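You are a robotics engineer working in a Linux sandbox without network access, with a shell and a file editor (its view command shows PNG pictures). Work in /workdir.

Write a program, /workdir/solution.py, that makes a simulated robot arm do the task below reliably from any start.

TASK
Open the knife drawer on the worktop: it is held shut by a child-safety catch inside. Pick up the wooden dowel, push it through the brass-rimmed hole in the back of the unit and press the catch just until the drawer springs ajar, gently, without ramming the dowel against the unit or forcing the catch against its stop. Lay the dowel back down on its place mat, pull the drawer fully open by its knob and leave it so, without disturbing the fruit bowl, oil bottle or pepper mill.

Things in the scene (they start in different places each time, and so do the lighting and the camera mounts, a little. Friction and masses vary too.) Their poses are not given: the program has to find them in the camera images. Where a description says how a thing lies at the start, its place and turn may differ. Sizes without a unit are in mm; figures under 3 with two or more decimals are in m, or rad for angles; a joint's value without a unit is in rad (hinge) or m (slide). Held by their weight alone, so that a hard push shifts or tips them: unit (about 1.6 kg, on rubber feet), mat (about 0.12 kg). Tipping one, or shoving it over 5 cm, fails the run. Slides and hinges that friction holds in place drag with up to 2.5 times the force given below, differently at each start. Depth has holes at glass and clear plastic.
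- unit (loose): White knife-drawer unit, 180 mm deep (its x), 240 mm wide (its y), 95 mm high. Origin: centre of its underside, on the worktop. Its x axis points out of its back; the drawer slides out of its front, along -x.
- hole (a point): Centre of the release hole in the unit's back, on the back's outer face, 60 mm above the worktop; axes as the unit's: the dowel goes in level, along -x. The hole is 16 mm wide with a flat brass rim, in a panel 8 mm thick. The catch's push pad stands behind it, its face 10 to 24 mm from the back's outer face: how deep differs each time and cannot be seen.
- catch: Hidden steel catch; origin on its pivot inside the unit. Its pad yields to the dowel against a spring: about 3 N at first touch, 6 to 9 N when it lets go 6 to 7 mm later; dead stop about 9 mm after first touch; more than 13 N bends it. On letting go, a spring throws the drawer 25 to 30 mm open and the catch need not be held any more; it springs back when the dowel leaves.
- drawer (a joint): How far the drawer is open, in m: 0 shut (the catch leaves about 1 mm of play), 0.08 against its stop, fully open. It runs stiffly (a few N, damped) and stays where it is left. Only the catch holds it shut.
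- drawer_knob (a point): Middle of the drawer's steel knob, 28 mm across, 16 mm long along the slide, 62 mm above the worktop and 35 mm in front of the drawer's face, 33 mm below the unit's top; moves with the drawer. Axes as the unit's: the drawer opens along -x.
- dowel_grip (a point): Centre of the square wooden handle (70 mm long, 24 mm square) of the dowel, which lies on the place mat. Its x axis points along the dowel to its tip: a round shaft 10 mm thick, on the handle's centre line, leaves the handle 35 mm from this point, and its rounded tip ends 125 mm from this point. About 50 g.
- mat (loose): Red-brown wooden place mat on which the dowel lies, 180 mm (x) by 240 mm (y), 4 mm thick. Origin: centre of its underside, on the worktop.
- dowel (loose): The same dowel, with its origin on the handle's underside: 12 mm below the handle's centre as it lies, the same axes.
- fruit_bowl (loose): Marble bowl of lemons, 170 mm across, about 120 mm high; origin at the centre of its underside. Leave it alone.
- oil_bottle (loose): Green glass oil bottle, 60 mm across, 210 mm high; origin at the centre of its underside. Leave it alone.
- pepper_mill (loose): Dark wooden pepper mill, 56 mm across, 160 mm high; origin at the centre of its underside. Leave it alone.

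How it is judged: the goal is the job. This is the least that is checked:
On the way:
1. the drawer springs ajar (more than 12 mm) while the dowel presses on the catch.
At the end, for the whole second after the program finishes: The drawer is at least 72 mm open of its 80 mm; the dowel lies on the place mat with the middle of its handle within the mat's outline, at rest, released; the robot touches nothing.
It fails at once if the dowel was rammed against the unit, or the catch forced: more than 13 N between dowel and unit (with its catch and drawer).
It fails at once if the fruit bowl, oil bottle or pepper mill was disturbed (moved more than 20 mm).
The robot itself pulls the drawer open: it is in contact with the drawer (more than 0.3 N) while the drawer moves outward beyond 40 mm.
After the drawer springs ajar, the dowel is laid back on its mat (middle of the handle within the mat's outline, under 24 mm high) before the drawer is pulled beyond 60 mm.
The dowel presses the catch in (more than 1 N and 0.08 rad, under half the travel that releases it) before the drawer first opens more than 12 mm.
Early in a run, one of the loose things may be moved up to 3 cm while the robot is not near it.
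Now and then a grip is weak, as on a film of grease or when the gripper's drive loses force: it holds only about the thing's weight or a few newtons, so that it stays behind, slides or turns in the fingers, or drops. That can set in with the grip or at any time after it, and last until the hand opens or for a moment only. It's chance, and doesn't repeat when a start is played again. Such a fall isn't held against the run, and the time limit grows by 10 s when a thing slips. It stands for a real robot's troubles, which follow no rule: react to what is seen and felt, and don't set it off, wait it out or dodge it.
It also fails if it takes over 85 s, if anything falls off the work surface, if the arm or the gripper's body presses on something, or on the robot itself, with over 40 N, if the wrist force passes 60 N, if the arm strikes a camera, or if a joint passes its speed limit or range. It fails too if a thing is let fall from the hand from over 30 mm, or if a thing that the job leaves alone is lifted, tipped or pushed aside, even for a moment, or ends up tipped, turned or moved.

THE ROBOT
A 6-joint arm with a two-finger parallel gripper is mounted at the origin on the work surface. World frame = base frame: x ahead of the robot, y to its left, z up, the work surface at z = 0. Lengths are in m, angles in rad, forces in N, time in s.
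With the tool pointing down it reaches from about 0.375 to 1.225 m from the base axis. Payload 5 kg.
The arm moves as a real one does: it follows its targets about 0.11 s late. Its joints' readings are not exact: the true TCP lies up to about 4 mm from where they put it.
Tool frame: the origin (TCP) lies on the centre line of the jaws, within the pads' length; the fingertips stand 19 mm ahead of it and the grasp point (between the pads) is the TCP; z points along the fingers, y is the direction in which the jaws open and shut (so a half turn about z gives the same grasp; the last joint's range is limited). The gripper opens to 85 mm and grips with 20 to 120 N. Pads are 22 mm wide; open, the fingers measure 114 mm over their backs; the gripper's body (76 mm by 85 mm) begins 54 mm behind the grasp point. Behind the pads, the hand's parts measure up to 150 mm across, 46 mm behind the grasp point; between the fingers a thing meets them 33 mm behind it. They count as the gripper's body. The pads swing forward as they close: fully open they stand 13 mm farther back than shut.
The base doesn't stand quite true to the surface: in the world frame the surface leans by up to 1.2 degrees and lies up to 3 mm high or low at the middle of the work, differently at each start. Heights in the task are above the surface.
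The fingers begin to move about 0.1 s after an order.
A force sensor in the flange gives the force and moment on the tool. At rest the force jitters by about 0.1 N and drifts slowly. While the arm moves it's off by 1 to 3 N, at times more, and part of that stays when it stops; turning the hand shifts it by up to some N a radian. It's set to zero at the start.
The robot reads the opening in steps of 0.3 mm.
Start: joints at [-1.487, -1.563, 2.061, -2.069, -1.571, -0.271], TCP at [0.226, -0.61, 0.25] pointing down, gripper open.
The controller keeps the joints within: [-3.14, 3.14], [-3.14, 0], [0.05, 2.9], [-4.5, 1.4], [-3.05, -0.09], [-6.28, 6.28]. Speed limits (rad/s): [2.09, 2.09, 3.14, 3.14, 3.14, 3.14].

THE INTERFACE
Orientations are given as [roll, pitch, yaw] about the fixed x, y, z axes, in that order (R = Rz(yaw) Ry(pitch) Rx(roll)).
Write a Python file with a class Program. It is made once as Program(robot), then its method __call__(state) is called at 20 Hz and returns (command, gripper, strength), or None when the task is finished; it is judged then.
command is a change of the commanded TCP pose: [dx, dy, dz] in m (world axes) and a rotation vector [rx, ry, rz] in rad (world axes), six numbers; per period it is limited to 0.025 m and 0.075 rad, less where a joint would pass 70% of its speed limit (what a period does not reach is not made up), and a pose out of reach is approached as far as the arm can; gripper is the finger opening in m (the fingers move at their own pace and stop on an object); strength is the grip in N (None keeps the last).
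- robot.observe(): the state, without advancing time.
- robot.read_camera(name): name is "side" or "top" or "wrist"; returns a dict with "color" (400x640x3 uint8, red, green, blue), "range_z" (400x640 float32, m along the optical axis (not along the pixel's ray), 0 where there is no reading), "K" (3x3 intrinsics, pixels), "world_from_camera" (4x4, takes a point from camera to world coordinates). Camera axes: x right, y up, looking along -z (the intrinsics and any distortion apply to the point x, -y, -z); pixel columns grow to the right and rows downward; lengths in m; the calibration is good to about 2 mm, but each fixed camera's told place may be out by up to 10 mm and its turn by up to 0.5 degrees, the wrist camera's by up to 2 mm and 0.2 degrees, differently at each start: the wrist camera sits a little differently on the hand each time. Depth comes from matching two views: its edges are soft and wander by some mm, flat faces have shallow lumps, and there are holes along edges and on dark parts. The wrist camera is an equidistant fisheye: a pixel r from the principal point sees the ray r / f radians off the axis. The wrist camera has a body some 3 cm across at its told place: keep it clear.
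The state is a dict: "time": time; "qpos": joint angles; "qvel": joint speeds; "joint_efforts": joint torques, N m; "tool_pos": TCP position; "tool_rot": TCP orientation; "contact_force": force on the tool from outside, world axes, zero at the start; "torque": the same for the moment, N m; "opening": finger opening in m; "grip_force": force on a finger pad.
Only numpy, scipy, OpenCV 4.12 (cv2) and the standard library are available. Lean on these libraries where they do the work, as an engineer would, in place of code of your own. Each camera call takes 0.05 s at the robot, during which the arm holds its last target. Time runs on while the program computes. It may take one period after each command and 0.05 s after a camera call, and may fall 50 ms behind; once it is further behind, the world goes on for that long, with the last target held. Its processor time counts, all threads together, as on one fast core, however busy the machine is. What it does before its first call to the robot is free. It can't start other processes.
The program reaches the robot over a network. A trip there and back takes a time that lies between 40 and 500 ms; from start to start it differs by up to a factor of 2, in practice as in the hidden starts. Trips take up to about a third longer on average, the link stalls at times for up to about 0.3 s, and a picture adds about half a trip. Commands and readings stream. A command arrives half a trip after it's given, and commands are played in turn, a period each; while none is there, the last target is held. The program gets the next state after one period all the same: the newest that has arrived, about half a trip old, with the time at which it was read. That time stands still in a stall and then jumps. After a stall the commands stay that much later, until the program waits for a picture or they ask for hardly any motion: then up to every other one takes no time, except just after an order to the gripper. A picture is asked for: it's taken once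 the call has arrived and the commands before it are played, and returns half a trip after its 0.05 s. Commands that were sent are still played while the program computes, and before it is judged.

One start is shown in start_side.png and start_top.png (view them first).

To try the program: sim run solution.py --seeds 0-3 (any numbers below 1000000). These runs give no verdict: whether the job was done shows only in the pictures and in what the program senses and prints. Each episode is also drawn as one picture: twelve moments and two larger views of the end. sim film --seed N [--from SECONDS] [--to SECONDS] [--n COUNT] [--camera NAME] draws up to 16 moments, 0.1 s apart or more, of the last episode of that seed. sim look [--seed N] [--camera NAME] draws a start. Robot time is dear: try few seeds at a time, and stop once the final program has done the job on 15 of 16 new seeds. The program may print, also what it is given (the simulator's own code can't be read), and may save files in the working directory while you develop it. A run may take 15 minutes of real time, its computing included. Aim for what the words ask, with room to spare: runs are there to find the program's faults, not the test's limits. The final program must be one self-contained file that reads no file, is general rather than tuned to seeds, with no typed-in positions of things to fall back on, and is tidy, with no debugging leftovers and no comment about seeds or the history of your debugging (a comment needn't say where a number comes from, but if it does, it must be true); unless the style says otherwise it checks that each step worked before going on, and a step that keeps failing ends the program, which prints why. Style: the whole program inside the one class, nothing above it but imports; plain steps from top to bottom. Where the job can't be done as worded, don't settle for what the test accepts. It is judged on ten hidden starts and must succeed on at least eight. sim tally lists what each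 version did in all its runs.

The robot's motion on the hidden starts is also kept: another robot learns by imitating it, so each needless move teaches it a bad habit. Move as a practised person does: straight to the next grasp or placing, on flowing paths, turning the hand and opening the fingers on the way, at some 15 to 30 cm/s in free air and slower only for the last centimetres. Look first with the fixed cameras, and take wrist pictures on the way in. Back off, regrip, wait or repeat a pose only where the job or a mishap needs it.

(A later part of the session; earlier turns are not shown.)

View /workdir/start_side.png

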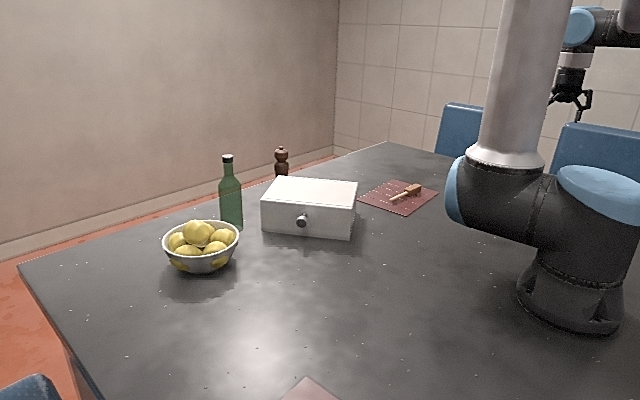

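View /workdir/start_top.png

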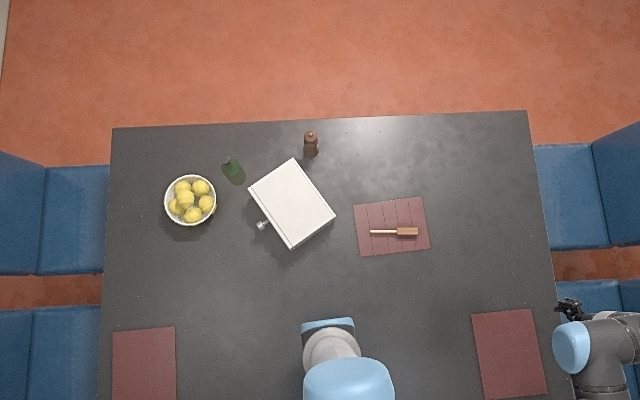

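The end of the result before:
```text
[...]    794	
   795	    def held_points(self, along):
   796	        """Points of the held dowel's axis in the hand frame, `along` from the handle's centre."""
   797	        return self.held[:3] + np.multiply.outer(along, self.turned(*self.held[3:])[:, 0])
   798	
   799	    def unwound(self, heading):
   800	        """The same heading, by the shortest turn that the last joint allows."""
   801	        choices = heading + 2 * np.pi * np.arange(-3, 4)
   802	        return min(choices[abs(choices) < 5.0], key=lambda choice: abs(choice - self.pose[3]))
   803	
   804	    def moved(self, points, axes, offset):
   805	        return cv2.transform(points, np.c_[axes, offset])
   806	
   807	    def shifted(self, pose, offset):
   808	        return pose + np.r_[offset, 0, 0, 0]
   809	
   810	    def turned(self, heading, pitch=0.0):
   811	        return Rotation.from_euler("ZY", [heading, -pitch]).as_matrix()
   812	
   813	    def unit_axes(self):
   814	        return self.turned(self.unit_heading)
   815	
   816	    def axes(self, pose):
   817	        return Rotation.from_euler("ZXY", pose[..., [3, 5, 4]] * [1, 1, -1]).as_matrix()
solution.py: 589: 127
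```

```bash
cd /workdir && sed -n 1,300p solution.py
```

```bash
cd /workdir && sed -n 288,590p solution.py
```

```bash
cd /workdir && sed -n 586,820p solution.py; grep -n "print(" solution.py; sim tally
```

```text
import itertools

import cv2
import numpy as np
from scipy import optimize
from scipy.spatial.transform import Rotation


class Program:
    """Releases the knife drawer's catch with the dowel, lays the dowel back and opens the drawer.

    Places are in the worktop frame: the world frame, levelled to the worktop. A hand pose is
    [x, y, z, heading, tilt, roll]. The hand frame has its x towards the wrist camera and its z up
    along the hand; tilt swings the fingers forward, roll turns the hand about its level heading.
    """

    PERIOD = 0.05
    FREE_SPEED = 0.26
    TURN_SPEED, BASE_SPEED, WRIST_SPEED = 1.3, 1.1, 1.6
    UP = np.array([0.0, 0.0, 1.0])

    UNIT_SIZE = np.array([0.18, 0.24, 0.095])
    MAT_SIZE = np.array([0.18, 0.24])
    HOLE_HEIGHT = 0.06
    KNOB_HEIGHT = 0.062
    KNOB_STANDOFF = 0.035
    DRAWER_TRAVEL = 0.08
    DOWEL_REACH = 0.125
    PROP_SHAPES = {  # upright cylinders: radius, height
        "bowl": [(0.085, 0.08), (0.055, 0.12)],
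        "bottle": [(0.03, 0.16), (0.016, 0.21)],
        "mill": [(0.028, 0.03), (0.024, 0.165)]}

    RIM_GRID = 0.0005
    OPEN = 0.055
    GRIP = 60.0
    VIEW_TILT = 0.52  # with the dowel held at this tilt, the wrist camera sees both its tip and the hole

    def __init__(self, robot):
        self.robot = robot
        self.level, self.origin = np.eye(3), np.zeros(3)
        self.opening = self.OPEN
        self.rays = {}
        self.props = {}
        self.held = None  # the dowel in the hand frame: [x, y, z of the handle's centre, heading, pitch]
        self.drawer = 0.0
        self.unit = None
        self.rim_seen = self.hole_blocked = False
        self.slide_frame = self.shut_face = None
        self.steps = self.job()

    def __call__(self, state):
        self.state = state
        try:
            return next(self.steps, None)
        except RuntimeError as why:
            print("Stopped:", why)
            return None

    # ---------------------------------------------------------------- the job

    def job(self):
        self.survey()
        for _ in range(8):
            yield from self.pick_up_dowel()
            if self.holding() and not self.ajar():
                yield from self.release_catch()
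            if self.holding():
                yield from self.lay_down_dowel()
            if self.held is not None and not self.holding():
                print("The dowel has slipped from the hand.")
                yield from self.wait_for(lambda: False, 0.4)  # for it to stop tumbling
            yield from self.open_fingers()
            if self.hole_blocked:
                raise RuntimeError("the hole can't be reached without touching what stands behind the unit")
            yield from self.locate_dowel()
            if self.shut_face is not None:
                self.measure_drawer()
            if self.ajar() and self.dowel_on_mat():
                break
        else:
            raise RuntimeError("the dowel won't stay on its mat" if self.ajar() else "the catch could not be released")
        for _ in range(4):
            yield from self.pull_drawer()
            self.measure_drawer()
            if self.drawer > self.DRAWER_TRAVEL - 0.004:
                print(f"Done: the dowel is on its mat and the drawer is {self.drawer * 1000:.0f} mm open.")
                return
            print(f"The drawer is only {self.drawer * 1000:.0f} mm open.")
        raise RuntimeError("the drawer won't open fully")

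    def survey(self):
        """Finds the worktop and everything on it with the top camera, and notes where the wrist camera sits."""
        view = self.look("top")
        self.find_unit(view)
        if self.unit is None:
            raise RuntimeError("the drawer unit is not in sight")
        slope_x, slope_y, _ = view["worktop"]
        self.level = Rotation.align_vectors([[-slope_x, -slope_y, 1]], [self.UP])[0].as_matrix()
        self.origin = self.unit - self.level @ self.unit
        self.pose = self.home = self.measured_pose()
        self.note_props(view)
        if len(self.props) < len(self.PROP_SHAPES):
            self.note_props(self.look("side"))
        self.dowel = self.find_dowel(view)
        if self.dowel is None:
            raise RuntimeError("the dowel is not in sight")
        self.find_mat(view)
        view, hand = self.look("wrist"), self.axes(self.pose)
        self.camera_axes, self.camera_place = hand.T @ view["axes"], (view["eye"] - self.pose[:3]) @ hand

    def pick_up_dowel(self):
        grasp = self.plan_dowel_grasp()
        astray = grasp - self.pose
        if np.hypot(*astray[:2]) > 0.012 or np.any(abs(astray[3:]) > 0.15):
            hover = self.shifted(grasp, 0.09 * self.UP)
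            yield from self.follow(self.route(hover, self.rise(), arrive=0.03 * self.UP))
            view = self.look("wrist")
            self.refine_mat(view)
            self.dowel = self.find_dowel(view)
            if self.dowel is None:
                print("The dowel is not where it was seen.")
                return
            grasp = self.plan_dowel_grasp()
        yield from self.come_down(grasp, self.UP)
        yield from self.close_fingers()
        if self.gripping_firmly():
            self.held = np.r_[(self.dowel[:3] - grasp[:3]) @ self.axes(grasp), 0, self.dowel[4] - grasp[4]]
        else:
            print("No firm grip on the dowel.")

    def release_catch(self):
        """Brings the tip before the hole, lines it up by the wrist camera and presses."""
        as_taken = self.held.copy()
        lean = self.plan_lean((0, 0))
        legs = self.route(self.plan_lookout(lean), self.draw_out(), leave=0.05 * self.UP)
        for look in range(4):
            if not (yield from self.follow(legs, self.gripping_firmly)):
                print("The grip on the dowel has given way.")
                return
            view = self.look("wrist")
            self.rim_seen |= self.find_hole(view)
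            self.refine_mill(view)
            if not self.find_held_dowel(view) or np.any(abs(self.held - as_taken) > [0.012, 0.005, 0.008, 1, 0.15]):
                print("The dowel has shifted in the hand.")
                return
            if self.rim_seen and look > 0:
                break
            lean = self.plan_lean(lean)
            if self.rim_seen and self.press_room(lean) < 0.002:
                self.hole_blocked = True
                return
            legs = self.route(self.aim(0.022, lean), [], speed=0.15)
        else:
            raise RuntimeError("the hole is not in sight")
        if self.shut_face is None:
            self.shut_face = self.find_drawer_face()
        yield from self.settle()
        legs = [(self.aim(0.014, lean), 0.06), (self.aim(0.0025, lean), 0.04)]
        if (yield from self.follow(legs, self.gripping_firmly, blend=5)):
            yield from self.press(self.aim(0.0, lean))
        if not self.ajar():
            print("The catch has not let go." if self.gripping_firmly() else "The grip on the dowel has given way.")

    def press(self, entry):
        """Feels for the catch's pad, then presses on in small steps until the drawer is seen to jump."""
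        inward = self.turned(entry[3])[:, 0]
        target = free = (self.pose - entry)[:3] @ inward
        forces = []
        for _ in range(200):
            depth = (self.measured_pose() - entry)[:3] @ inward
            forces.append(self.force())
            rest = np.median(forces[-12:-2] or forces, axis=0)
            felt = self.force() - rest
            if -felt @ inward > 2.0:
                break
            if np.linalg.norm(felt) > 4.0 or depth > 0.028 or not self.gripping_firmly():
                return
            # The target never leads the last reading by more than could do harm there.
            speed, lead = (0.005, 0.0015) if target < 0.003 else (0.012, 0.004)
            free, target = depth, max(target, min(target + speed * self.PERIOD, depth + lead))
            yield self.send(self.shifted(entry, inward * target))
        if depth < 0.006:
            return
        target = max(target, free + 0.0065)
        legs = [(self.shifted(entry, inward * target), 0.01)]
        while (yield from self.follow(legs, lambda: (rest - self.force()) @ inward < 10.0, blend=1)):
            self.measure_drawer()
            target += 0.0005
            if self.drawer > 0.005 or target > depth + 0.009:
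                break
            legs = [(self.shifted(entry, inward * target), 0.005)]
        for _ in range(3):
            if 0.005 < self.drawer < 0.015:
                self.measure_drawer()

    def lay_down_dowel(self):
        """Lays the dowel mid-mat; or straight back where it lay, if the grip gave way as it was lifted."""
        put_back = np.linalg.norm(self.pose[:3] - self.dowel[:3]) < 0.08 and not self.draw_out()
        if not put_back:
            hover = self.shifted(self.plan_laying(), 0.05 * self.UP)
            yield from self.follow(self.route(hover, self.draw_out(), arrive=0.02 * self.UP), self.holding)
        if self.holding():
            view = self.look("wrist")
            self.refine_mat(view)
            self.find_held_dowel(view)
            if put_back:
                laid = self.laying_pose(self.dowel[:3] - 0.012 * self.UP, self.dowel[3])
            else:
                laid = self.plan_laying()
            yield from self.come_down(laid, self.UP, self.holding)

    def locate_dowel(self):
        """Looks for the dowel from where the hand is; failing that, with the arm out of the way."""
        for camera in ("wrist", "top", "side"):
            self.dowel = self.find_dowel(self.look(camera))
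            if self.dowel is not None:
                return
        yield from self.follow(self.route(self.home, self.rise(), leave=0.05 * self.UP))
        self.dowel = self.find_dowel(self.look("top"))
        if self.dowel is None:
            raise RuntimeError("the dowel is lost from sight")

    def pull_drawer(self):
        grasp = self.plan_knob_grasp()
        back = self.axes(grasp)[:, 2]
        hover = self.shifted(grasp, 0.08 * back)
        if np.linalg.norm((hover - self.pose)[:3]) > 0.02:
            yield from self.follow(self.route(hover, self.rise(), leave=0.05 * self.UP, arrive=0.03 * back))
        grasp = self.shifted(grasp, self.find_knob(self.look("wrist")) - self.knob())
        yield from self.come_down(grasp, back)
        yield from self.close_fingers()
        if self.gripping_firmly():
            yield from self.pull()
        yield from self.open_fingers()
        yield from self.follow([(self.shifted(self.pose, 0.08 * back), 0.2)])

    def pull(self):
        """Draws the drawer out to where its stop should be, and on by small steps until the stop is felt."""
        outward = -self.unit_axes()[:, 0]
        end = self.shifted(self.pose, outward * (self.DRAWER_TRAVEL - self.drawer))
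        drags = []

        def sliding():
            if (end - self.measured_pose())[:3] @ outward < 0.015:
                drags.append(-self.force() @ outward)
            return self.gripping_firmly() and not (drags and drags[-1] > np.percentile(drags, 30) + 2.5)

        legs = [(self.shifted(end, -0.005 * outward), 0.1), (self.shifted(end, 0.0008 * outward), 0.02)]
        for _ in range(5):
            if not (yield from self.follow(legs, sliding)):
                break
            yield from self.wait_for(lambda: not sliding(), 0.2)
            legs = [(self.shifted(self.pose, 0.0008 * outward), 0.02)]

    # ---------------------------------------------------------------- checks

    def holding(self):
        return self.held is not None and self.state["opening"] > 0.02

    def gripping_firmly(self):
        return 0.018 < self.state["opening"] < 0.032 and self.state["grip_force"] > self.GRIP / 2

    def ajar(self):
        return self.drawer > 0.012

    def dowel_on_mat(self):
        offset = (self.dowel[:3] - self.mat) @ self.turned(self.mat_heading)
        return np.all(abs(offset[:2]) < self.MAT_SIZE / 2 - 0.025) and offset[2] < 0.022 and abs(self.dowel[4]) < 0.1

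    def measure_drawer(self):
        self.drawer = self.shut_face - self.find_drawer_face()

    # ---------------------------------------------------------------- planning

    def plan_dowel_grasp(self):
        """Takes the handle near the dowel's balance point, tilted as far as the room allows."""
        axes = self.turned(*self.dowel[3:])
        place = self.dowel[:3] + axes @ [0.005, 0, 0.013]
        heading = self.unwound(self.dowel[3])
        tilts = np.linspace(self.VIEW_TILT, min(0.16 + max(self.dowel[4], 0), self.VIEW_TILT), 4)
        return self.best([np.r_[place, heading, tilt, 0] for tilt in tilts], lambda pose: -0.03 * pose[4],
                         [np.zeros(3), 0.05 * self.UP], unit_room=0.03)

    def plan_lean(self, so_far):
        """The (roll, slant) at which to press. The shaft is round, so the hand can roll about it, away from
        whatever stands behind the unit. Only where that is not enough does the dowel enter a little aslant."""
        def cost(lean):
            room = self.press_room(lean)
            return (0.012 * abs(lean[0]) + 0.012 * abs(lean[0] - so_far[0]) + 0.12 * abs(lean[1]) + 0.4 * lean[1] ** 2
                    + max(0, 0.04 - room) + 4 * max(0, 0.012 - room))
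        if self.press_room(so_far) > 0.04:
            return so_far
        leans = [(side * roll, side * slant) for side in (1, -1) for roll in (0, 0.25, 0.5, 0.75)
                 for slant in (0, 0.08, 0.16, 0.23, 0.29)]
        return min(leans, key=cost)

    def press_room(self, lean):
        """The least gap to any prop, from before the hole to the deepest the catch can lie."""
        return self.clearances(np.linspace(self.aim(0.03, lean), self.aim(-0.033, lean), 8))[1].min()
```

```text
        def cost(lean):
            room = self.press_room(lean)
            return (0.012 * abs(lean[0]) + 0.012 * abs(lean[0] - so_far[0]) + 0.12 * abs(lean[1]) + 0.4 * lean[1] ** 2
                    + max(0, 0.04 - room) + 4 * max(0, 0.012 - room))
        if self.press_room(so_far) > 0.04:
            return so_far
        leans = [(side * roll, side * slant) for side in (1, -1) for roll in (0, 0.25, 0.5, 0.75)
                 for slant in (0, 0.08, 0.16, 0.23, 0.29)]
        return min(leans, key=cost)

    def press_room(self, lean):
        """The least gap to any prop, from before the hole to the deepest the catch can lie."""
        return self.clearances(np.linspace(self.aim(0.03, lean), self.aim(-0.033, lean), 8))[1].min()

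    def plan_lookout(self, lean):
        """Where to take the first look at the hole: far enough from it, and from the props, for them to have moved."""
        lookout = self.shifted(self.aim(0.055, lean), 0.04 * self.UP)
        lookout[4] = max(lookout[4], self.VIEW_TILT)
        sideways = self.unit_axes()[:, 1]
        poses = [self.shifted(lookout, sideways * offset) for offset in np.linspace(-0.08, 0.08, 17)]
        return self.best(poses, lambda pose: 0.2 * abs((pose - lookout)[:3] @ sideways), [np.zeros(3)], unit_room=0)

    def aim(self, standoff, lean):
        """The pose that points the dowel level through the middle of the hole, its tip `standoff` before the unit."""
        roll, slant = lean
        pose = np.r_[0, 0, 0, self.unwound(self.unit_heading + np.pi + slant), -self.held[4], roll]
        half_panel = 0.004
        tip = self.hole() - half_panel * self.unit_axes()[:, 0] - (standoff + half_panel) * self.turned(pose[3])[:, 0]
        pose[:3] = tip - self.axes(pose) @ self.held_points(self.DOWEL_REACH)
        return pose

    def draw_out(self):
        """The leg that backs the tip away from the hole, if it is in or near it."""
        tip = self.pose[:3] + self.axes(self.pose) @ self.held_points(self.DOWEL_REACH)
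        gap, *aside = (tip - self.hole()) @ self.unit_axes()
        if gap < 0.015 and np.hypot(*aside) < 0.025:
            return [(self.shifted(self.pose, self.turned(self.pose[3])[:, 0] * (gap - 0.03)), 0.09)]
        return []

    def rise(self):
        """The leg that lifts the open fingers off the dowel, if they are that low."""
        return [(self.shifted(self.pose, 0.035 * self.UP), 0.2)] if self.pose[2] < 0.06 else []

    def plan_laying(self):
        """The pose that leaves the dowel mid-mat, turning the hand no more than need be."""
        headings = self.pose[3] + np.array([0, 0.4, -0.4, 0.8, -0.8, 1.4, -1.4])
        poses = [self.laying_pose(self.mat - 0.03 * self.turned(heading)[:, 0], heading) for heading in headings]
        return self.best(poses, lambda pose: 0.01 * abs(pose[3] - self.pose[3]), [np.zeros(3)], unit_room=0.025)

    def laying_pose(self, spot, heading):
        """The pose that holds the dowel level, the underside of its handle just above `spot`."""
        pose = np.r_[0, 0, 0, self.unwound(heading), np.clip(-self.held[4], -0.2, 0.8), 0]
        x, y, z = self.axes(pose) @ self.held[:3]
        fingertip = -0.019 * np.cos(pose[4]) - 0.011 * abs(np.sin(pose[4]))
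        pose[:3] = spot - [x, y, min(z - 0.012, fingertip) - 0.001]
        return pose

    def hole(self):
        return self.unit + self.unit_axes() @ [self.UNIT_SIZE[0] / 2, 0, self.HOLE_HEIGHT]

    def knob(self):
        return self.unit + self.unit_axes() @ [-self.UNIT_SIZE[0] / 2 - self.drawer - self.KNOB_STANDOFF, 0,
                                               self.KNOB_HEIGHT]

    def plan_knob_grasp(self):
        """Takes the knob from above, or leaning as far as it takes to clear what stands by the drawer's path."""
        outward = -self.unit_axes()[:, 0]
        heading = self.unwound(self.unit_heading + np.pi)
        poses = [np.r_[self.knob() - set_back * outward, heading, tilt, roll] for set_back, tilt, roll in
                 itertools.product((0, 0.004), (0, 0.15, -0.15), (0, 0.2, -0.2, 0.4, -0.4, 0.6, -0.6, 0.8, -0.8))]
        poses = [self.shifted(pose, 0.004 * self.axes(pose)[:, 2]) for pose in poses]
        travel = self.DRAWER_TRAVEL - self.drawer
        return self.best(poses, lambda pose: 0.02 * np.hypot(*pose[4:]),
                         [outward * travel * share for share in (0, 0.5, 1)], unit_room=0.008)

    def best(self, poses, dislike, offsets, unit_room):
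        """Of `poses`, the least disliked that has room and is within reach when moved by each of `offsets`."""
        def cost(pose):
            swept = np.array([self.shifted(pose, offset) for offset in offsets])
            to_unit, to_props = self.clearances(swept)
            return (dislike(pose) + 3 * max(0, unit_room - to_unit.min()) + max(0, 0.05 - to_props.min())
                    + 2 * max(0, 0.22 - self.wrist_reach(swept).min()))
        return min(poses, key=cost)

    def route(self, goal, first_legs, leave=(0, 0, 0), arrive=(0, 0, 0), speed=FREE_SPEED):
        """`first_legs`, then the flattest arch from there to `goal`, over or behind the unit, that has room."""
        start = first_legs[-1][0] if first_legs else self.pose
        leave, arrive = leave + self.way_out(start), arrive + self.way_out(goal)
        t = np.linspace(0, 1, 41)[:, None]
        arches = []
        for bulge, way in itertools.product(np.arange(0, 0.36, 0.025), (self.UP, self.unit_axes()[:, 0])):
            arch = ((1 - t) ** 3 * start + 3 * (1 - t) ** 2 * t * self.shifted(start, leave + bulge * way)
                    + 3 * (1 - t) * t ** 2 * self.shifted(goal, arrive + bulge * way) + t ** 3 * goal)
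            shortfall = self.shortfall(arch)
            arches.append((shortfall + 0.04 * bulge, arch))
            if shortfall < 0.001:
                break
        arch = min(arches, key=lambda item: item[0])[1]
        return first_legs + [(pose, speed) for pose in arch[1:]]

    def shortfall(self, path):
        """How much room a path lacks at its worst. Near its ends it need not have more than they do."""
        from_ends = np.linalg.norm(path[:, None, :3] - path[[0, -1], :3], axis=-1)
        lack = 0
        for gaps, room in zip(self.clearances(path), (0.025 if self.rim_seen else 0.05, 0.055)):
            wanted = (0.85 * gaps[[0, -1]] + 0.25 * np.maximum(from_ends - 0.07, 0)).min(axis=1)
            lack = max(lack, (np.minimum(wanted, room) - gaps).max())
        return lack

    def way_out(self, pose):
        """For a pose hard by a prop, the level step that gains most room; otherwise none."""
        if self.clearances(pose[None])[1][0] > 0.025:
            return np.zeros(3)
        steps = self.turned(self.unit_heading)[:, 1] * np.array([[0.03], [-0.03]])
        return steps[np.argmax(self.clearances(np.array([self.shifted(pose, step) for step in steps]))[1])]

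    def clearances(self, poses):
        """For each pose, the gap from the hand and what it holds to the unit, and to the nearest prop."""
        spheres = self.hand_spheres()
        centres = poses[:, None, :3] + spheres[:, :3] @ self.axes(poses).transpose(0, 2, 1)
        to_unit = self.unit_distance(centres)
        to_props = np.ones_like(to_unit)
        for name, place in self.props.items():
            section = np.dstack([np.linalg.norm(centres[..., :2] - place, axis=-1), centres[..., 2]])
            for cylinder in self.PROP_SHAPES[name]:
                to_props = np.minimum(to_props, self.box_distance(section, cylinder))
        return (to_unit - spheres[:, 3]).min(axis=1), (to_props - spheres[:, 3]).min(axis=1)

    def hand_spheres(self):
        """Fingers, body, wrist, camera and any held dowel as spheres: x, y, z in the hand frame, radius."""
        jaw = self.OPEN / 2 if self.held is None else 0.012
        finger = [(jaw + 0.005, -0.01, 0.011), (jaw + 0.005, 0.004, 0.011), (jaw + 0.006, 0.02, 0.012),
                  (jaw + 0.025, 0.039, 0.014), (0.6 * jaw + 0.039, 0.059, 0.014), (0.25 * jaw + 0.053, 0.079, 0.014)]
        spheres = [(0, side * y, z, radius) for side in (1, -1) for y, z, radius in finger]
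        spheres += [(x, y, 0.066, 0.012) for x in (0.026, -0.026) for y in (0.03, 0, -0.03)]
        spheres += [(0, 0, 0.105, 0.045), (0, 0, 0.15, 0.045), (0, 0, 0.2, 0.05), (0, 0, 0.27, 0.07)]
        spheres += [(*self.camera_place, 0.025)]
        if self.held is not None:
            along = np.linspace(-0.025, self.DOWEL_REACH - 0.005, 10)
            spheres += list(np.c_[self.held_points(along), np.where(along < 0.035, 0.017, 0.005)])
        return np.array(spheres)

    def wrist_reach(self, poses):
        """How far out from the shoulder the first wrist joint stands; too near, and the arm folds onto itself."""
        back = self.axes(poses)[:, :, 2]
        ahead = self.bearing(poses)
        ahead = np.c_[np.cos(ahead), np.sin(ahead), 0 * ahead]
        lean = np.arctan2((back * ahead).sum(axis=1), back[:, 2])
        return ((poses[:, :3] + 0.27 * back) * ahead).sum(axis=1) - 0.12 * np.cos(lean)

    def bearing(self, poses):
        """The base joint's angle for each pose."""
        x, y, _ = (poses[:, :3] + 0.27 * self.axes(poses)[:, :, 2]).T
        return np.arctan2(y, x) - np.arcsin(np.minimum(0.174 / np.hypot(x, y), 1))

    # ---------------------------------------------------------------- motion

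    def follow(self, legs, proceed=lambda: True, blend=7):
        """Runs through (pose, speed) legs, corners and ends smoothed. False if `proceed` called a halt."""
        poses = np.array([self.pose] + [pose for pose, _ in legs])
        strides = np.diff(poses, axis=0)
        swings = np.diff(self.bearing(poses))
        spans = np.max([np.linalg.norm(strides[:, :3], axis=1) / [speed for _, speed in legs],
                        np.linalg.norm(strides[:, 3:], axis=1) / self.TURN_SPEED,
                        abs(swings) / self.BASE_SPEED, abs(strides[:, 3] - swings) / self.WRIST_SPEED], axis=0)
        times = np.r_[0, np.cumsum(spans)]
        ticks = np.arange(2 - blend, np.ceil(times[-1] / self.PERIOD) + blend) * self.PERIOD
        window = np.hanning(blend + 2)[1:-1]
        track = [np.convolve(np.interp(ticks, times, column), window / window.sum(), "valid") for column in poses.T]
        for pose in np.transpose(track):
            if not proceed():
                return False
            yield self.send(pose)
        return True

    def come_down(self, pose, above, proceed=lambda: True):
        """Takes out the sideways error first, then comes in from `above`, slowly at the last."""
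        height = np.clip((self.pose - pose)[:3] @ above / 2, 0, 0.03)
        yield from self.follow([(self.shifted(pose, height * above), 0.2), (pose, 0.08)], proceed)

    def close_fingers(self):
        yield from self.move_fingers(0.0, self.gripping_firmly)

    def open_fingers(self):
        self.held = None
        yield from self.move_fingers(self.OPEN, lambda: self.state["opening"] > self.OPEN - 0.012)
        if self.state["opening"] < 0.035:
            raise RuntimeError("the fingers won't open")

    def move_fingers(self, opening, done):
        """While the fingers move, the top camera checks whether anything has been shifted."""
        self.opening = opening
        yield self.send(self.pose)
        view = self.look("top")
        self.note_props(view)
        if not self.rim_seen:
            self.find_unit(view)
        yield from self.wait_for(done, 1.2)

    def settle(self):
        """Once the arm is at rest, counts on from where it is, in case it ever fell short of a command."""
        def still():
            return abs(self.state["qvel"]).max() < 0.005
        yield from self.wait_for(still, 0.6)
        if still():
            error = self.measured_pose() - self.pose
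            self.pose = self.pose + (error + np.pi) % (2 * np.pi) - np.pi

    def wait_for(self, condition, patience):
        for _ in range(round(patience / self.PERIOD)):
            if condition():
                return
            yield self.send(self.pose)

    def send(self, pose):
        turn = Rotation.from_matrix(self.axes(pose) @ self.axes(self.pose).T).as_rotvec()
        command = np.r_[self.level @ (pose - self.pose)[:3], self.level @ turn]
        self.pose = pose.copy()
        return command, self.opening, self.GRIP

    def measured_pose(self):
        tool = self.level.T @ Rotation.from_euler("xyz", self.state["tool_rot"]).as_matrix()
        heading, roll, pitch = Rotation.from_matrix(tool * [1, -1, -1]).as_euler("ZXY")
        return np.r_[(self.state["tool_pos"] - self.origin) @ self.level, heading, -pitch, roll]

    def force(self):
        return self.state["contact_force"] @ self.level

    # ---------------------------------------------------------------- sight

    def look(self, camera):
        """A picture with a point for each pixel. A fixed camera's heights are above the worktop as it sees it."""
        view = self.robot.read_camera(camera)
        self.state = self.robot.observe()
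        if camera not in self.rays:
            K = view["K"]
            rows, columns = np.indices(view["range_z"].shape)
            x, y = (columns - K[0, 2]) / K[0, 0], (K[1, 2] - rows) / K[1, 1]
            angle = np.hypot(x, y) + 1e-9
            stretch = np.tan(angle) / angle if camera == "wrist" else 1
            self.rays[camera] = np.dstack([x * stretch, y * stretch, -np.ones_like(x)]).astype("f4")
        mount = view["world_from_camera"]
        view["axes"], view["eye"] = self.level.T @ mount[:3, :3], (mount[:3, 3] - self.origin) @ self.level
        depth = np.where(view["range_z"] > 0, view["range_z"], np.nan)
        points = view["points"] = self.moved(self.rays[camera] * depth[..., None], view["axes"], view["eye"])
        some = points[::5, ::5]
        a, b, c = view["worktop"] = self.fit_plane(some[abs(some[..., 2]) < 0.04], (0.02, 0.008, 0.005, 0.004))
        view["height"] = cv2.transform(points, np.array([[-a, -b, 1, -c]]))
        if camera != "wrist":
            points[..., 2] = view["height"]
        view["rgb"] = [channel.astype("f4") for channel in cv2.split(view["color"])]
        return view

    def find_unit(self, view):
        """The unit is the white oblong at its height; the knob tells its front from its back."""
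        points = view["points"]
        red, _, blue = view["rgb"]
        grey = blue > 0.78 * red
        white = (abs(view["height"] - self.UNIT_SIZE[2]) < 0.01) & grey
        white &= cv2.morphologyEx(cv2.medianBlur(white.astype("u1"), 3), cv2.MORPH_OPEN, np.ones((5, 5))) > 0
        for top in self.blobs(view, white, 1000):
            centre, heading, size = self.fit_oblong(top)
            near = (points[(abs(view["height"] - self.KNOB_HEIGHT) < 0.02) & grey] - centre) @ self.turned(heading)
            knob = near[(abs(abs(near[:, 0]) - 0.125) < 0.015) & (abs(near[:, 1]) < 0.016)]
            if np.all(abs(size - self.UNIT_SIZE[:2]) < 0.014) and len(knob) > 10:
                self.unit, self.unit_heading = centre, heading + np.pi * (np.median(knob[:, 0]) > 0)

    def note_props(self, view):
        """Notes where the bowl, bottle and mill stand, from their tops; any that are hidden stay as noted."""
        red, green, blue = view["rgb"]
        height = view["points"][..., 2]
        glass = cv2.erode((np.isnan(height) & (green > np.maximum(red, blue))).astype("u1"), np.ones((5, 5)))
        by_glass = cv2.dilate(glass, np.ones((45, 45))) > 0
        tops = {"bowl": (abs(height - 0.08) < 0.05) & (green > 1.3 * blue) & (green > 0.82 * red),
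                "bottle": (abs(height - 0.205) < 0.015) & by_glass,
                "mill": (abs(height - 0.145) < 0.02) & (red > 1.2 * blue)}
        for name, mask in tops.items():
            blobs = self.blobs(view, mask, {"bowl": 600, "bottle": 20, "mill": 60}[name])
            if blobs:
                place = blobs[0][:, :2].mean(axis=0)
                if name not in self.props or np.linalg.norm(place - self.props[name]) < 0.05:
                    self.props[name] = place

    def refine_mill(self, view):
        """Fits the mill's body, if the wrist camera sees enough of it."""
        if "mill" not in self.props:
            return
        red, _, blue = view["rgb"]
        points = view["points"][(red > 1.2 * blue) & (abs(view["height"] - 0.09) < 0.055) & self.off_edges(view)]
        points = points[(np.linalg.norm(points[:, :2] - self.props["mill"], axis=1) < 0.08)
                        & (abs(self.in_hand(view, points)[:, 1]) > 0.02) & (self.unit_distance(points) > 0.006), :2]
        if len(points) > 400:
            points = points[::len(points) // 400]
            guess = np.median(points, axis=0)
            guess += 0.015 * (guess - view["eye"][:2]) / np.linalg.norm(guess - view["eye"][:2])
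            centre, misfit = self.fit_circle(points, 0.021, guess)
            if misfit < 0.004:
                self.props["mill"] = centre

    def mat_points(self, view):
        red, green, blue = view["rgb"]
        return view["points"][(abs(view["height"]) < 0.01) & (red - 2 * green + blue > 0.06 * red + 2) & (green < 1.12 * blue)]
```

```text

    def mat_points(self, view):
        red, green, blue = view["rgb"]
        return view["points"][(abs(view["height"]) < 0.01) & (red - 2 * green + blue > 0.06 * red + 2) & (green < 1.12 * blue)]

    def find_mat(self, view):
        """Of the red mats, the dowel's own is the one under its handle."""
        points = self.mat_points(view)
        points = points[np.linalg.norm(points - self.dowel[:3], axis=1) < np.linalg.norm(self.MAT_SIZE)]
        cover, self.mat, self.mat_heading = max(
            (self.fit_mat(points, self.dowel[:3] * [1, 1, 0], heading, self.MAT_SIZE / 2)
             for heading in np.radians(np.arange(0, 180, 5))), key=lambda fit: fit[0])
        if cover < 0.4:
            raise RuntimeError("the place mat is not in sight")

    def refine_mat(self, view):
        """Corrects the mat's place and height by as much of it as the wrist camera sees."""
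        points = self.mat_points(view)[::3]
        cover, centre, _ = self.fit_mat(points, self.mat, self.mat_heading, np.array([0.05, 0.05]))
        if cover > 0.2:
            local = (points - centre) @ self.turned(self.mat_heading)
            local = local[np.all(abs(local[:, :2]) < self.MAT_SIZE / 2 - 0.01, axis=1)]
            self.mat = centre + self.UP * self.fit_plane(local, (0.005, 0.002))[2]

    def fit_mat(self, points, around, heading, leeway):
        """Slides the mat's outline from `around`, no further than need be, to take in most of the points.
        Returns the share of it that they cover, its centre and its heading."""
        cell, axes = 0.005, self.turned(heading)
        size, slack = np.round(self.MAT_SIZE / cell).astype(int), np.round(leeway / cell).astype(int)
        grid = np.zeros(size + 2 * slack, "f4")
        cells = np.floor(((points - around) @ axes)[:, :2] / cell + size / 2 + slack).astype(int)
        grid[tuple(cells[np.all((cells >= 0) & (cells < grid.shape), axis=1)].T)] = 1
        covers = cv2.matchTemplate(grid, np.ones(size, "f4"), cv2.TM_CCORR).ravel() / size.prod()
        shifts = (np.indices(2 * slack + 1).reshape(2, -1).T - slack) * cell
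        best = np.argmax(covers - 0.3 * np.linalg.norm(shifts, axis=1))
        return covers[best], around + axes @ np.r_[shifts[best], 0], heading

    def wood(self, view):
        red, green, blue = view["rgb"]
        tinted = (green > 1.1 * blue) & (red > 1.15 * blue) & (red >= green)
        return cv2.morphologyEx(tinted.astype("u1"), cv2.MORPH_CLOSE, np.ones((7, 7))) > 0

    def off_edges(self, view):
        return cv2.morphologyEx(cv2.medianBlur(view["range_z"], 3), cv2.MORPH_GRADIENT, np.ones((3, 3))) < 0.005

    def in_hand(self, view, points):
        """Points of a wrist picture in the hand frame."""
        return (points - view["eye"]) @ view["axes"] @ self.camera_axes.T + self.camera_place

    def find_dowel(self, view):
        """The dowel where it lies, as [x, y, z of the handle's centre, heading, pitch], or None."""
        wood = self.wood(view) & (view["height"] > 0.01) & (view["height"] < 0.13)
        for blob in self.blobs(view, wood, 60):
            points = blob[::len(blob) // 300 + 1]
            points = points[self.unit_distance(points) > 0.003]
            if len(points) < 50:
                continue
            centre, heading, (width, length) = self.fit_oblong(points)
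            if not (0.1 < length < 0.2 and width < 0.05):
                continue
            fits = []
            for way in (heading + np.pi / 2, heading - np.pi / 2):
                ahead = self.turned(way)[:, 0]
                handle = centre - ahead * (length / 2 - 0.035)
                slope, top = np.polyfit((points - handle) @ ahead, points[:, 2], 1)
                fits.append(self.fit_dowel(points, np.r_[handle[:2], top - 0.01, way, np.arctan(slope)], 0.002))
            dowel, misfit = min(fits, key=lambda fit: fit[1])
            if misfit < 0.0032:
                dowel[4] *= abs(dowel[4]) > 0.12
                return dowel
        return None

    def find_held_dowel(self, view):
        """Measures how the dowel sits in the hand. False if it can't be made out."""
        points = view["points"][self.wood(view) & self.off_edges(view) & (view["height"] > 0.012)]
        points = points[self.unit_distance(points) > 0.005]
        if "mill" in self.props:
            points = points[np.linalg.norm(points[:, :2] - self.props["mill"], axis=1) > 0.03]
        points = self.in_hand(view, points)
        points = points[(abs(points[:, 1]) < 0.016) & (np.linalg.norm(points, axis=1) < 0.16)]
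        if len(points) < 600:
            return False
        for sag, turn in ((0, 0), (0.014, 0), (0, -0.5), (0, 0.5), (0, -1.0)):
            guess = np.r_[self.held[:3] - sag * self.UP, 0, self.held[4] + turn]
            held, misfit = self.fit_dowel(points[::len(points) // 800 + 1], guess, 0.001, heading_play=0.002)
            local = (points - held[:3]) @ self.turned(*held[3:])
            shaft = local[np.hypot(local[:, 1], local[:, 2]) < 0.0065, 0]
            if misfit < 0.0018 and len(shaft) > 300:
                end = np.percentile(shaft, 99.5) + 0.004  # the rounded end is lost with the edges
                held[:3] += (end - self.DOWEL_REACH) * self.turned(*held[3:])[:, 0]
                self.held = held
                return True
        return False

    def fit_dowel(self, points, guess, scatter, heading_play=0.5):
        """Fits the handle and shaft to surface points; returns the dowel and its mean misfit."""
        def distances(dowel):
            local = (points - dowel[:3]) @ self.turned(*dowel[3:])
            to_handle = self.box_distance(local, [0.035, 0.012, 0.012])
            local[:, 0] -= np.clip(local[:, 0], 0.03, self.DOWEL_REACH - 0.005)
            return np.minimum(to_handle, np.linalg.norm(local, axis=1) - 0.005)
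        play = np.array([np.inf, np.inf, np.inf, heading_play, np.inf])
        fit = optimize.least_squares(distances, guess, bounds=(guess - play, guess + play), loss="cauchy",
                                     f_scale=scatter, x_scale=[1, 1, 1, 10, 10], ftol=1e-4, max_nfev=20)
        return fit.x, np.minimum(abs(fit.fun), 0.006).mean()

    def find_hole(self, view):
        """Fits the unit's back, then finds the brass rim on it. False if the rim is not made out."""
        hole, axes = self.hole(), self.unit_axes()
        local = (view["points"][::2, ::2].reshape(-1, 3) - hole) @ axes
        local = local[(abs(local[:, 0]) < 0.06) & (abs(local[:, 1]) < 0.09) & (abs(local[:, 2] + 0.01) < 0.025)]
        if len(local) < 300:
            return False
        across, up, out = self.fit_plane(local[:, [1, 2, 0]], (0.01, 0.004, 0.002, 0.0015))
        self.unit_heading -= np.arctan(across)
        y, z = np.meshgrid(np.arange(-0.08, 0.08, self.RIM_GRID), np.arange(-0.035, 0.035, self.RIM_GRID))
        proud = 0.0005
        rim = self.find_rim(view, np.dstack([across * y + up * z + out + proud, y, z]) @ axes.T + hole)
        self.unit = self.unit + (hole + axes[:, 0] * out if rim is None else rim) - self.hole()
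        return rim is not None

    def find_rim(self, view, panel):
        """The point of the grid `panel` about which the picture best shows a brass ring, or None."""
        sight = (panel - view["eye"]) @ view["axes"]
        aside = np.hypot(sight[..., 0], sight[..., 1])
        scale = view["K"][0, 0] * np.arctan2(aside, -sight[..., 2]) / aside
        pixels = (view["K"][:2, 2] + scale[..., None] * sight[..., :2] * [1, -1]).astype("f4")
        red, _, blue = view["rgb"]
        brass = cv2.remap(np.log(red + 5) - 1.3 * np.log(blue + 5), pixels, None, cv2.INTER_LINEAR, borderValue=np.nan)
        depth = cv2.remap(cv2.medianBlur(view["range_z"], 3), pixels, None, cv2.INTER_NEAREST)
        hidden = np.isnan(brass) | ((depth > 0) & (depth < -sight[..., 2] - 0.008))
        seen = 1 - cv2.dilate(hidden.astype("f4"), np.ones((7, 7)))
        brass = np.nan_to_num(brass - np.nanmedian(brass)) * seen

        # Normalised correlation with the ring, over only what the dowel and the picture's edge leave in sight.
        reach = 39
        radius = np.hypot(*np.mgrid[-reach:reach + 1, -reach:reach + 1]) * self.RIM_GRID
        ring = ((radius > 0.0083) & (radius < 0.0158)).astype("f4")
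        count, total, squares = (cv2.matchTemplate(image, np.ones_like(ring), cv2.TM_CCORR)
                                 for image in (seen, brass, brass ** 2))
        ring_count, ring_total = (cv2.matchTemplate(image, ring, cv2.TM_CCORR) for image in (seen, brass))
        count += 1
        spread = (squares - total ** 2 / count) * (ring_count - ring_count ** 2 / count)
        scores = (ring_total - total * ring_count / count) / np.sqrt(np.maximum(spread, 1))
        _, score, _, (column, row) = cv2.minMaxLoc(scores * (ring_count > 0.4 * ring.sum()))
        return panel[row + reach, column + reach] if score > 0.62 else None

    def find_drawer_face(self):
        """Where the side camera sees the drawer's face along the slide; only its changes are exact."""
        view = self.look("side")
        centre, axes = self.slide_frame = self.slide_frame or (self.unit * [1, 1, 0], self.unit_axes())
        x, y, z = cv2.split(self.moved(view["points"], axes.T, -centre @ axes))
        face = x[(abs(abs(y) - 0.06) < 0.03) & (abs(z - 0.055) < 0.02) & (abs(x + 0.13) < 0.075)]
        if len(face) < 50:
            raise RuntimeError("the side camera can't see the drawer")
        return np.median(face)

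    def find_knob(self, view):
        """The knob's middle: along the slide from the drawer's face, across it from the knob's own surface."""
        local = (view["points"].reshape(-1, 3) - self.knob()) @ self.unit_axes()
        x, y, z = local.T
        face = x[(abs(x - self.KNOB_STANDOFF) < 0.02) & (abs(y) < 0.1) & (abs(z) < 0.025)]
        if len(face) < 200:
            raise RuntimeError("the drawer's face is not where it should be")
        along = np.median(face) - self.KNOB_STANDOFF
        barrel = local[(abs(x - along) < 0.006) & (np.hypot(y, z) < 0.03), 1:]
        if len(barrel) < 50:
            raise RuntimeError("the knob is not in sight")
        across, misfit = self.fit_circle(barrel, 0.014, [0, 0])
        return self.knob() + self.unit_axes() @ np.r_[along, across]

    # ---------------------------------------------------------------- geometry

    def blobs(self, view, mask, least):
        """The points of each connected patch of at least `least` pixels, largest first."""
        joined = cv2.morphologyEx(mask.astype("u1"), cv2.MORPH_CLOSE, np.ones((3, 3)))
        _, labels, stats, _ = cv2.connectedComponentsWithStats(joined)
        areas = stats[:, cv2.CC_STAT_AREA]
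        points, labels = view["points"][mask], labels[mask]
        return [points[labels == i] for i in np.argsort(-areas) if i and areas[i] >= least]

    def fit_oblong(self, points):
        """Centre on the worktop, heading of the short side and [short, long] size of the outline."""
        (x, y), size, degrees = cv2.minAreaRect(points[:, :2].astype("f4"))
        return np.array([x, y, 0]), np.radians(degrees + 90 * (size[0] > size[1])), np.sort(size)

    def fit_circle(self, points, radius, guess):
        """The centre of a circle of known radius through the points, and their median misfit."""
        fit = optimize.least_squares(lambda centre: np.linalg.norm(points - centre, axis=1) - radius, guess,
                                     loss="soft_l1", f_scale=0.001)
        return fit.x, np.median(abs(fit.fun))

    def fit_plane(self, points, bands):
        """Fits z = a x + b y + c to the points within ever narrower bands of it."""
        terms = np.c_[points[:, :2], np.ones(len(points))]
        plane = np.array([0, 0, np.median(points[:, 2])])
        for band in bands:
            near = abs(terms @ plane - points[:, 2]) < band
            plane = np.linalg.lstsq(terms[near], points[near, 2], rcond=None)[0]
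        return plane

    def box_distance(self, points, half_size):
        beyond = abs(points) - half_size
        return np.linalg.norm(np.maximum(beyond, 0), axis=-1) + np.minimum(beyond.max(axis=-1), 0)

    def unit_distance(self, points):
        local = (points - self.unit) @ self.unit_axes() + [self.drawer / 2, 0, -self.UNIT_SIZE[2] / 2]
        return self.box_distance(local, (self.UNIT_SIZE + [self.drawer, 0, 0]) / 2)

    def held_points(self, along):
        """Points of the held dowel's axis in the hand frame, `along` from the handle's centre."""
        return self.held[:3] + np.multiply.outer(along, self.turned(*self.held[3:])[:, 0])

    def unwound(self, heading):
        """The same heading, by the shortest turn that the last joint allows."""
        choices = heading + 2 * np.pi * np.arange(-3, 4)
        return min(choices[abs(choices) < 5.0], key=lambda choice: abs(choice - self.pose[3]))

    def moved(self, points, axes, offset):
        return cv2.transform(points, np.c_[axes, offset])

    def shifted(self, pose, offset):
        return pose + np.r_[offset, 0, 0, 0]

    def turned(self, heading, pitch=0.0):
        return Rotation.from_euler("ZY", [heading, -pitch]).as_matrix()

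    def unit_axes(self):
        return self.turned(self.unit_heading)

    def axes(self, pose):
        return Rotation.from_euler("ZXY", pose[..., [3, 5, 4]] * [1, 1, -1]).as_matrix()
57:            print("Stopped:", why)
71:                print("The dowel has slipped from the hand.")
87:                print(f"Done: the dowel is on its mat and the drawer is {self.drawer * 1000:.0f} mm open.")
89:            print(f"The drawer is only {self.drawer * 1000:.0f} mm open.")
122:                print("The dowel is not where it was seen.")
130:            print("No firm grip on the dowel.")
139:                print("The grip on the dowel has given way.")
145:                print("The dowel has shifted in the hand.")
163:            print("The catch has not let go." if self.gripping_firmly() else "The grip on the dowel has given way.")
version 1, probe.py: 8 runs, on seeds 0-7; peak wrist force 0 N, highest fall 0 mm, largest shift of a thing to be left alone 0 mm
version 2, dev.py: 3 runs, on seeds 0-2; peak wrist force 9 N, highest fall 0 mm, largest shift of a thing to be left alone 0 mm
version 3, dev.py: 3 runs, on seeds 0-2; peak wrist force 11 N, highest fall 0 mm, largest shift of a thing to be left alone 0 mm
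version 4, dev.py: 4 runs, on seeds 3-6; peak wrist force 12 N, highest fall 0 mm, largest shift of a thing to be left alone 0 mm
version 5, dev.py: 6 runs, on seeds 18,20,22-23,28,32; peak wrist force 11 N, highest fall 0 mm, largest shift of a thing to be left alone 20 mm
version 6, dev.py: 6 runs, on seeds 22,124,197,243,291,297; peak wrist force 12 N, highest fall 0 mm, largest shift of a thing to be left alone 0 mm
version 7, inj41.py: 1 runs, on seeds 41; peak wrist force 11 N, highest fall 27 mm, largest shift of a thing to be left alone 0 mm
version 8, inj42.py: 1 runs, on seeds 42; peak wrist force 8 N, highest fall 57 mm, largest shift of a thing to be left alone 0 mm
version 9, inj40.py: 1 runs, on seeds 40; peak wrist force 10 N, highest fall 23 mm, largest shift of a thing to be left alone 0 mm
version 10, dev.py: 6 runs, on seeds 133,147,189,207,214,288; peak wrist force 12 N, highest fall 0 mm, largest shift of a thing to be left alone 0 mm
The program as it stands hasn't run.
```

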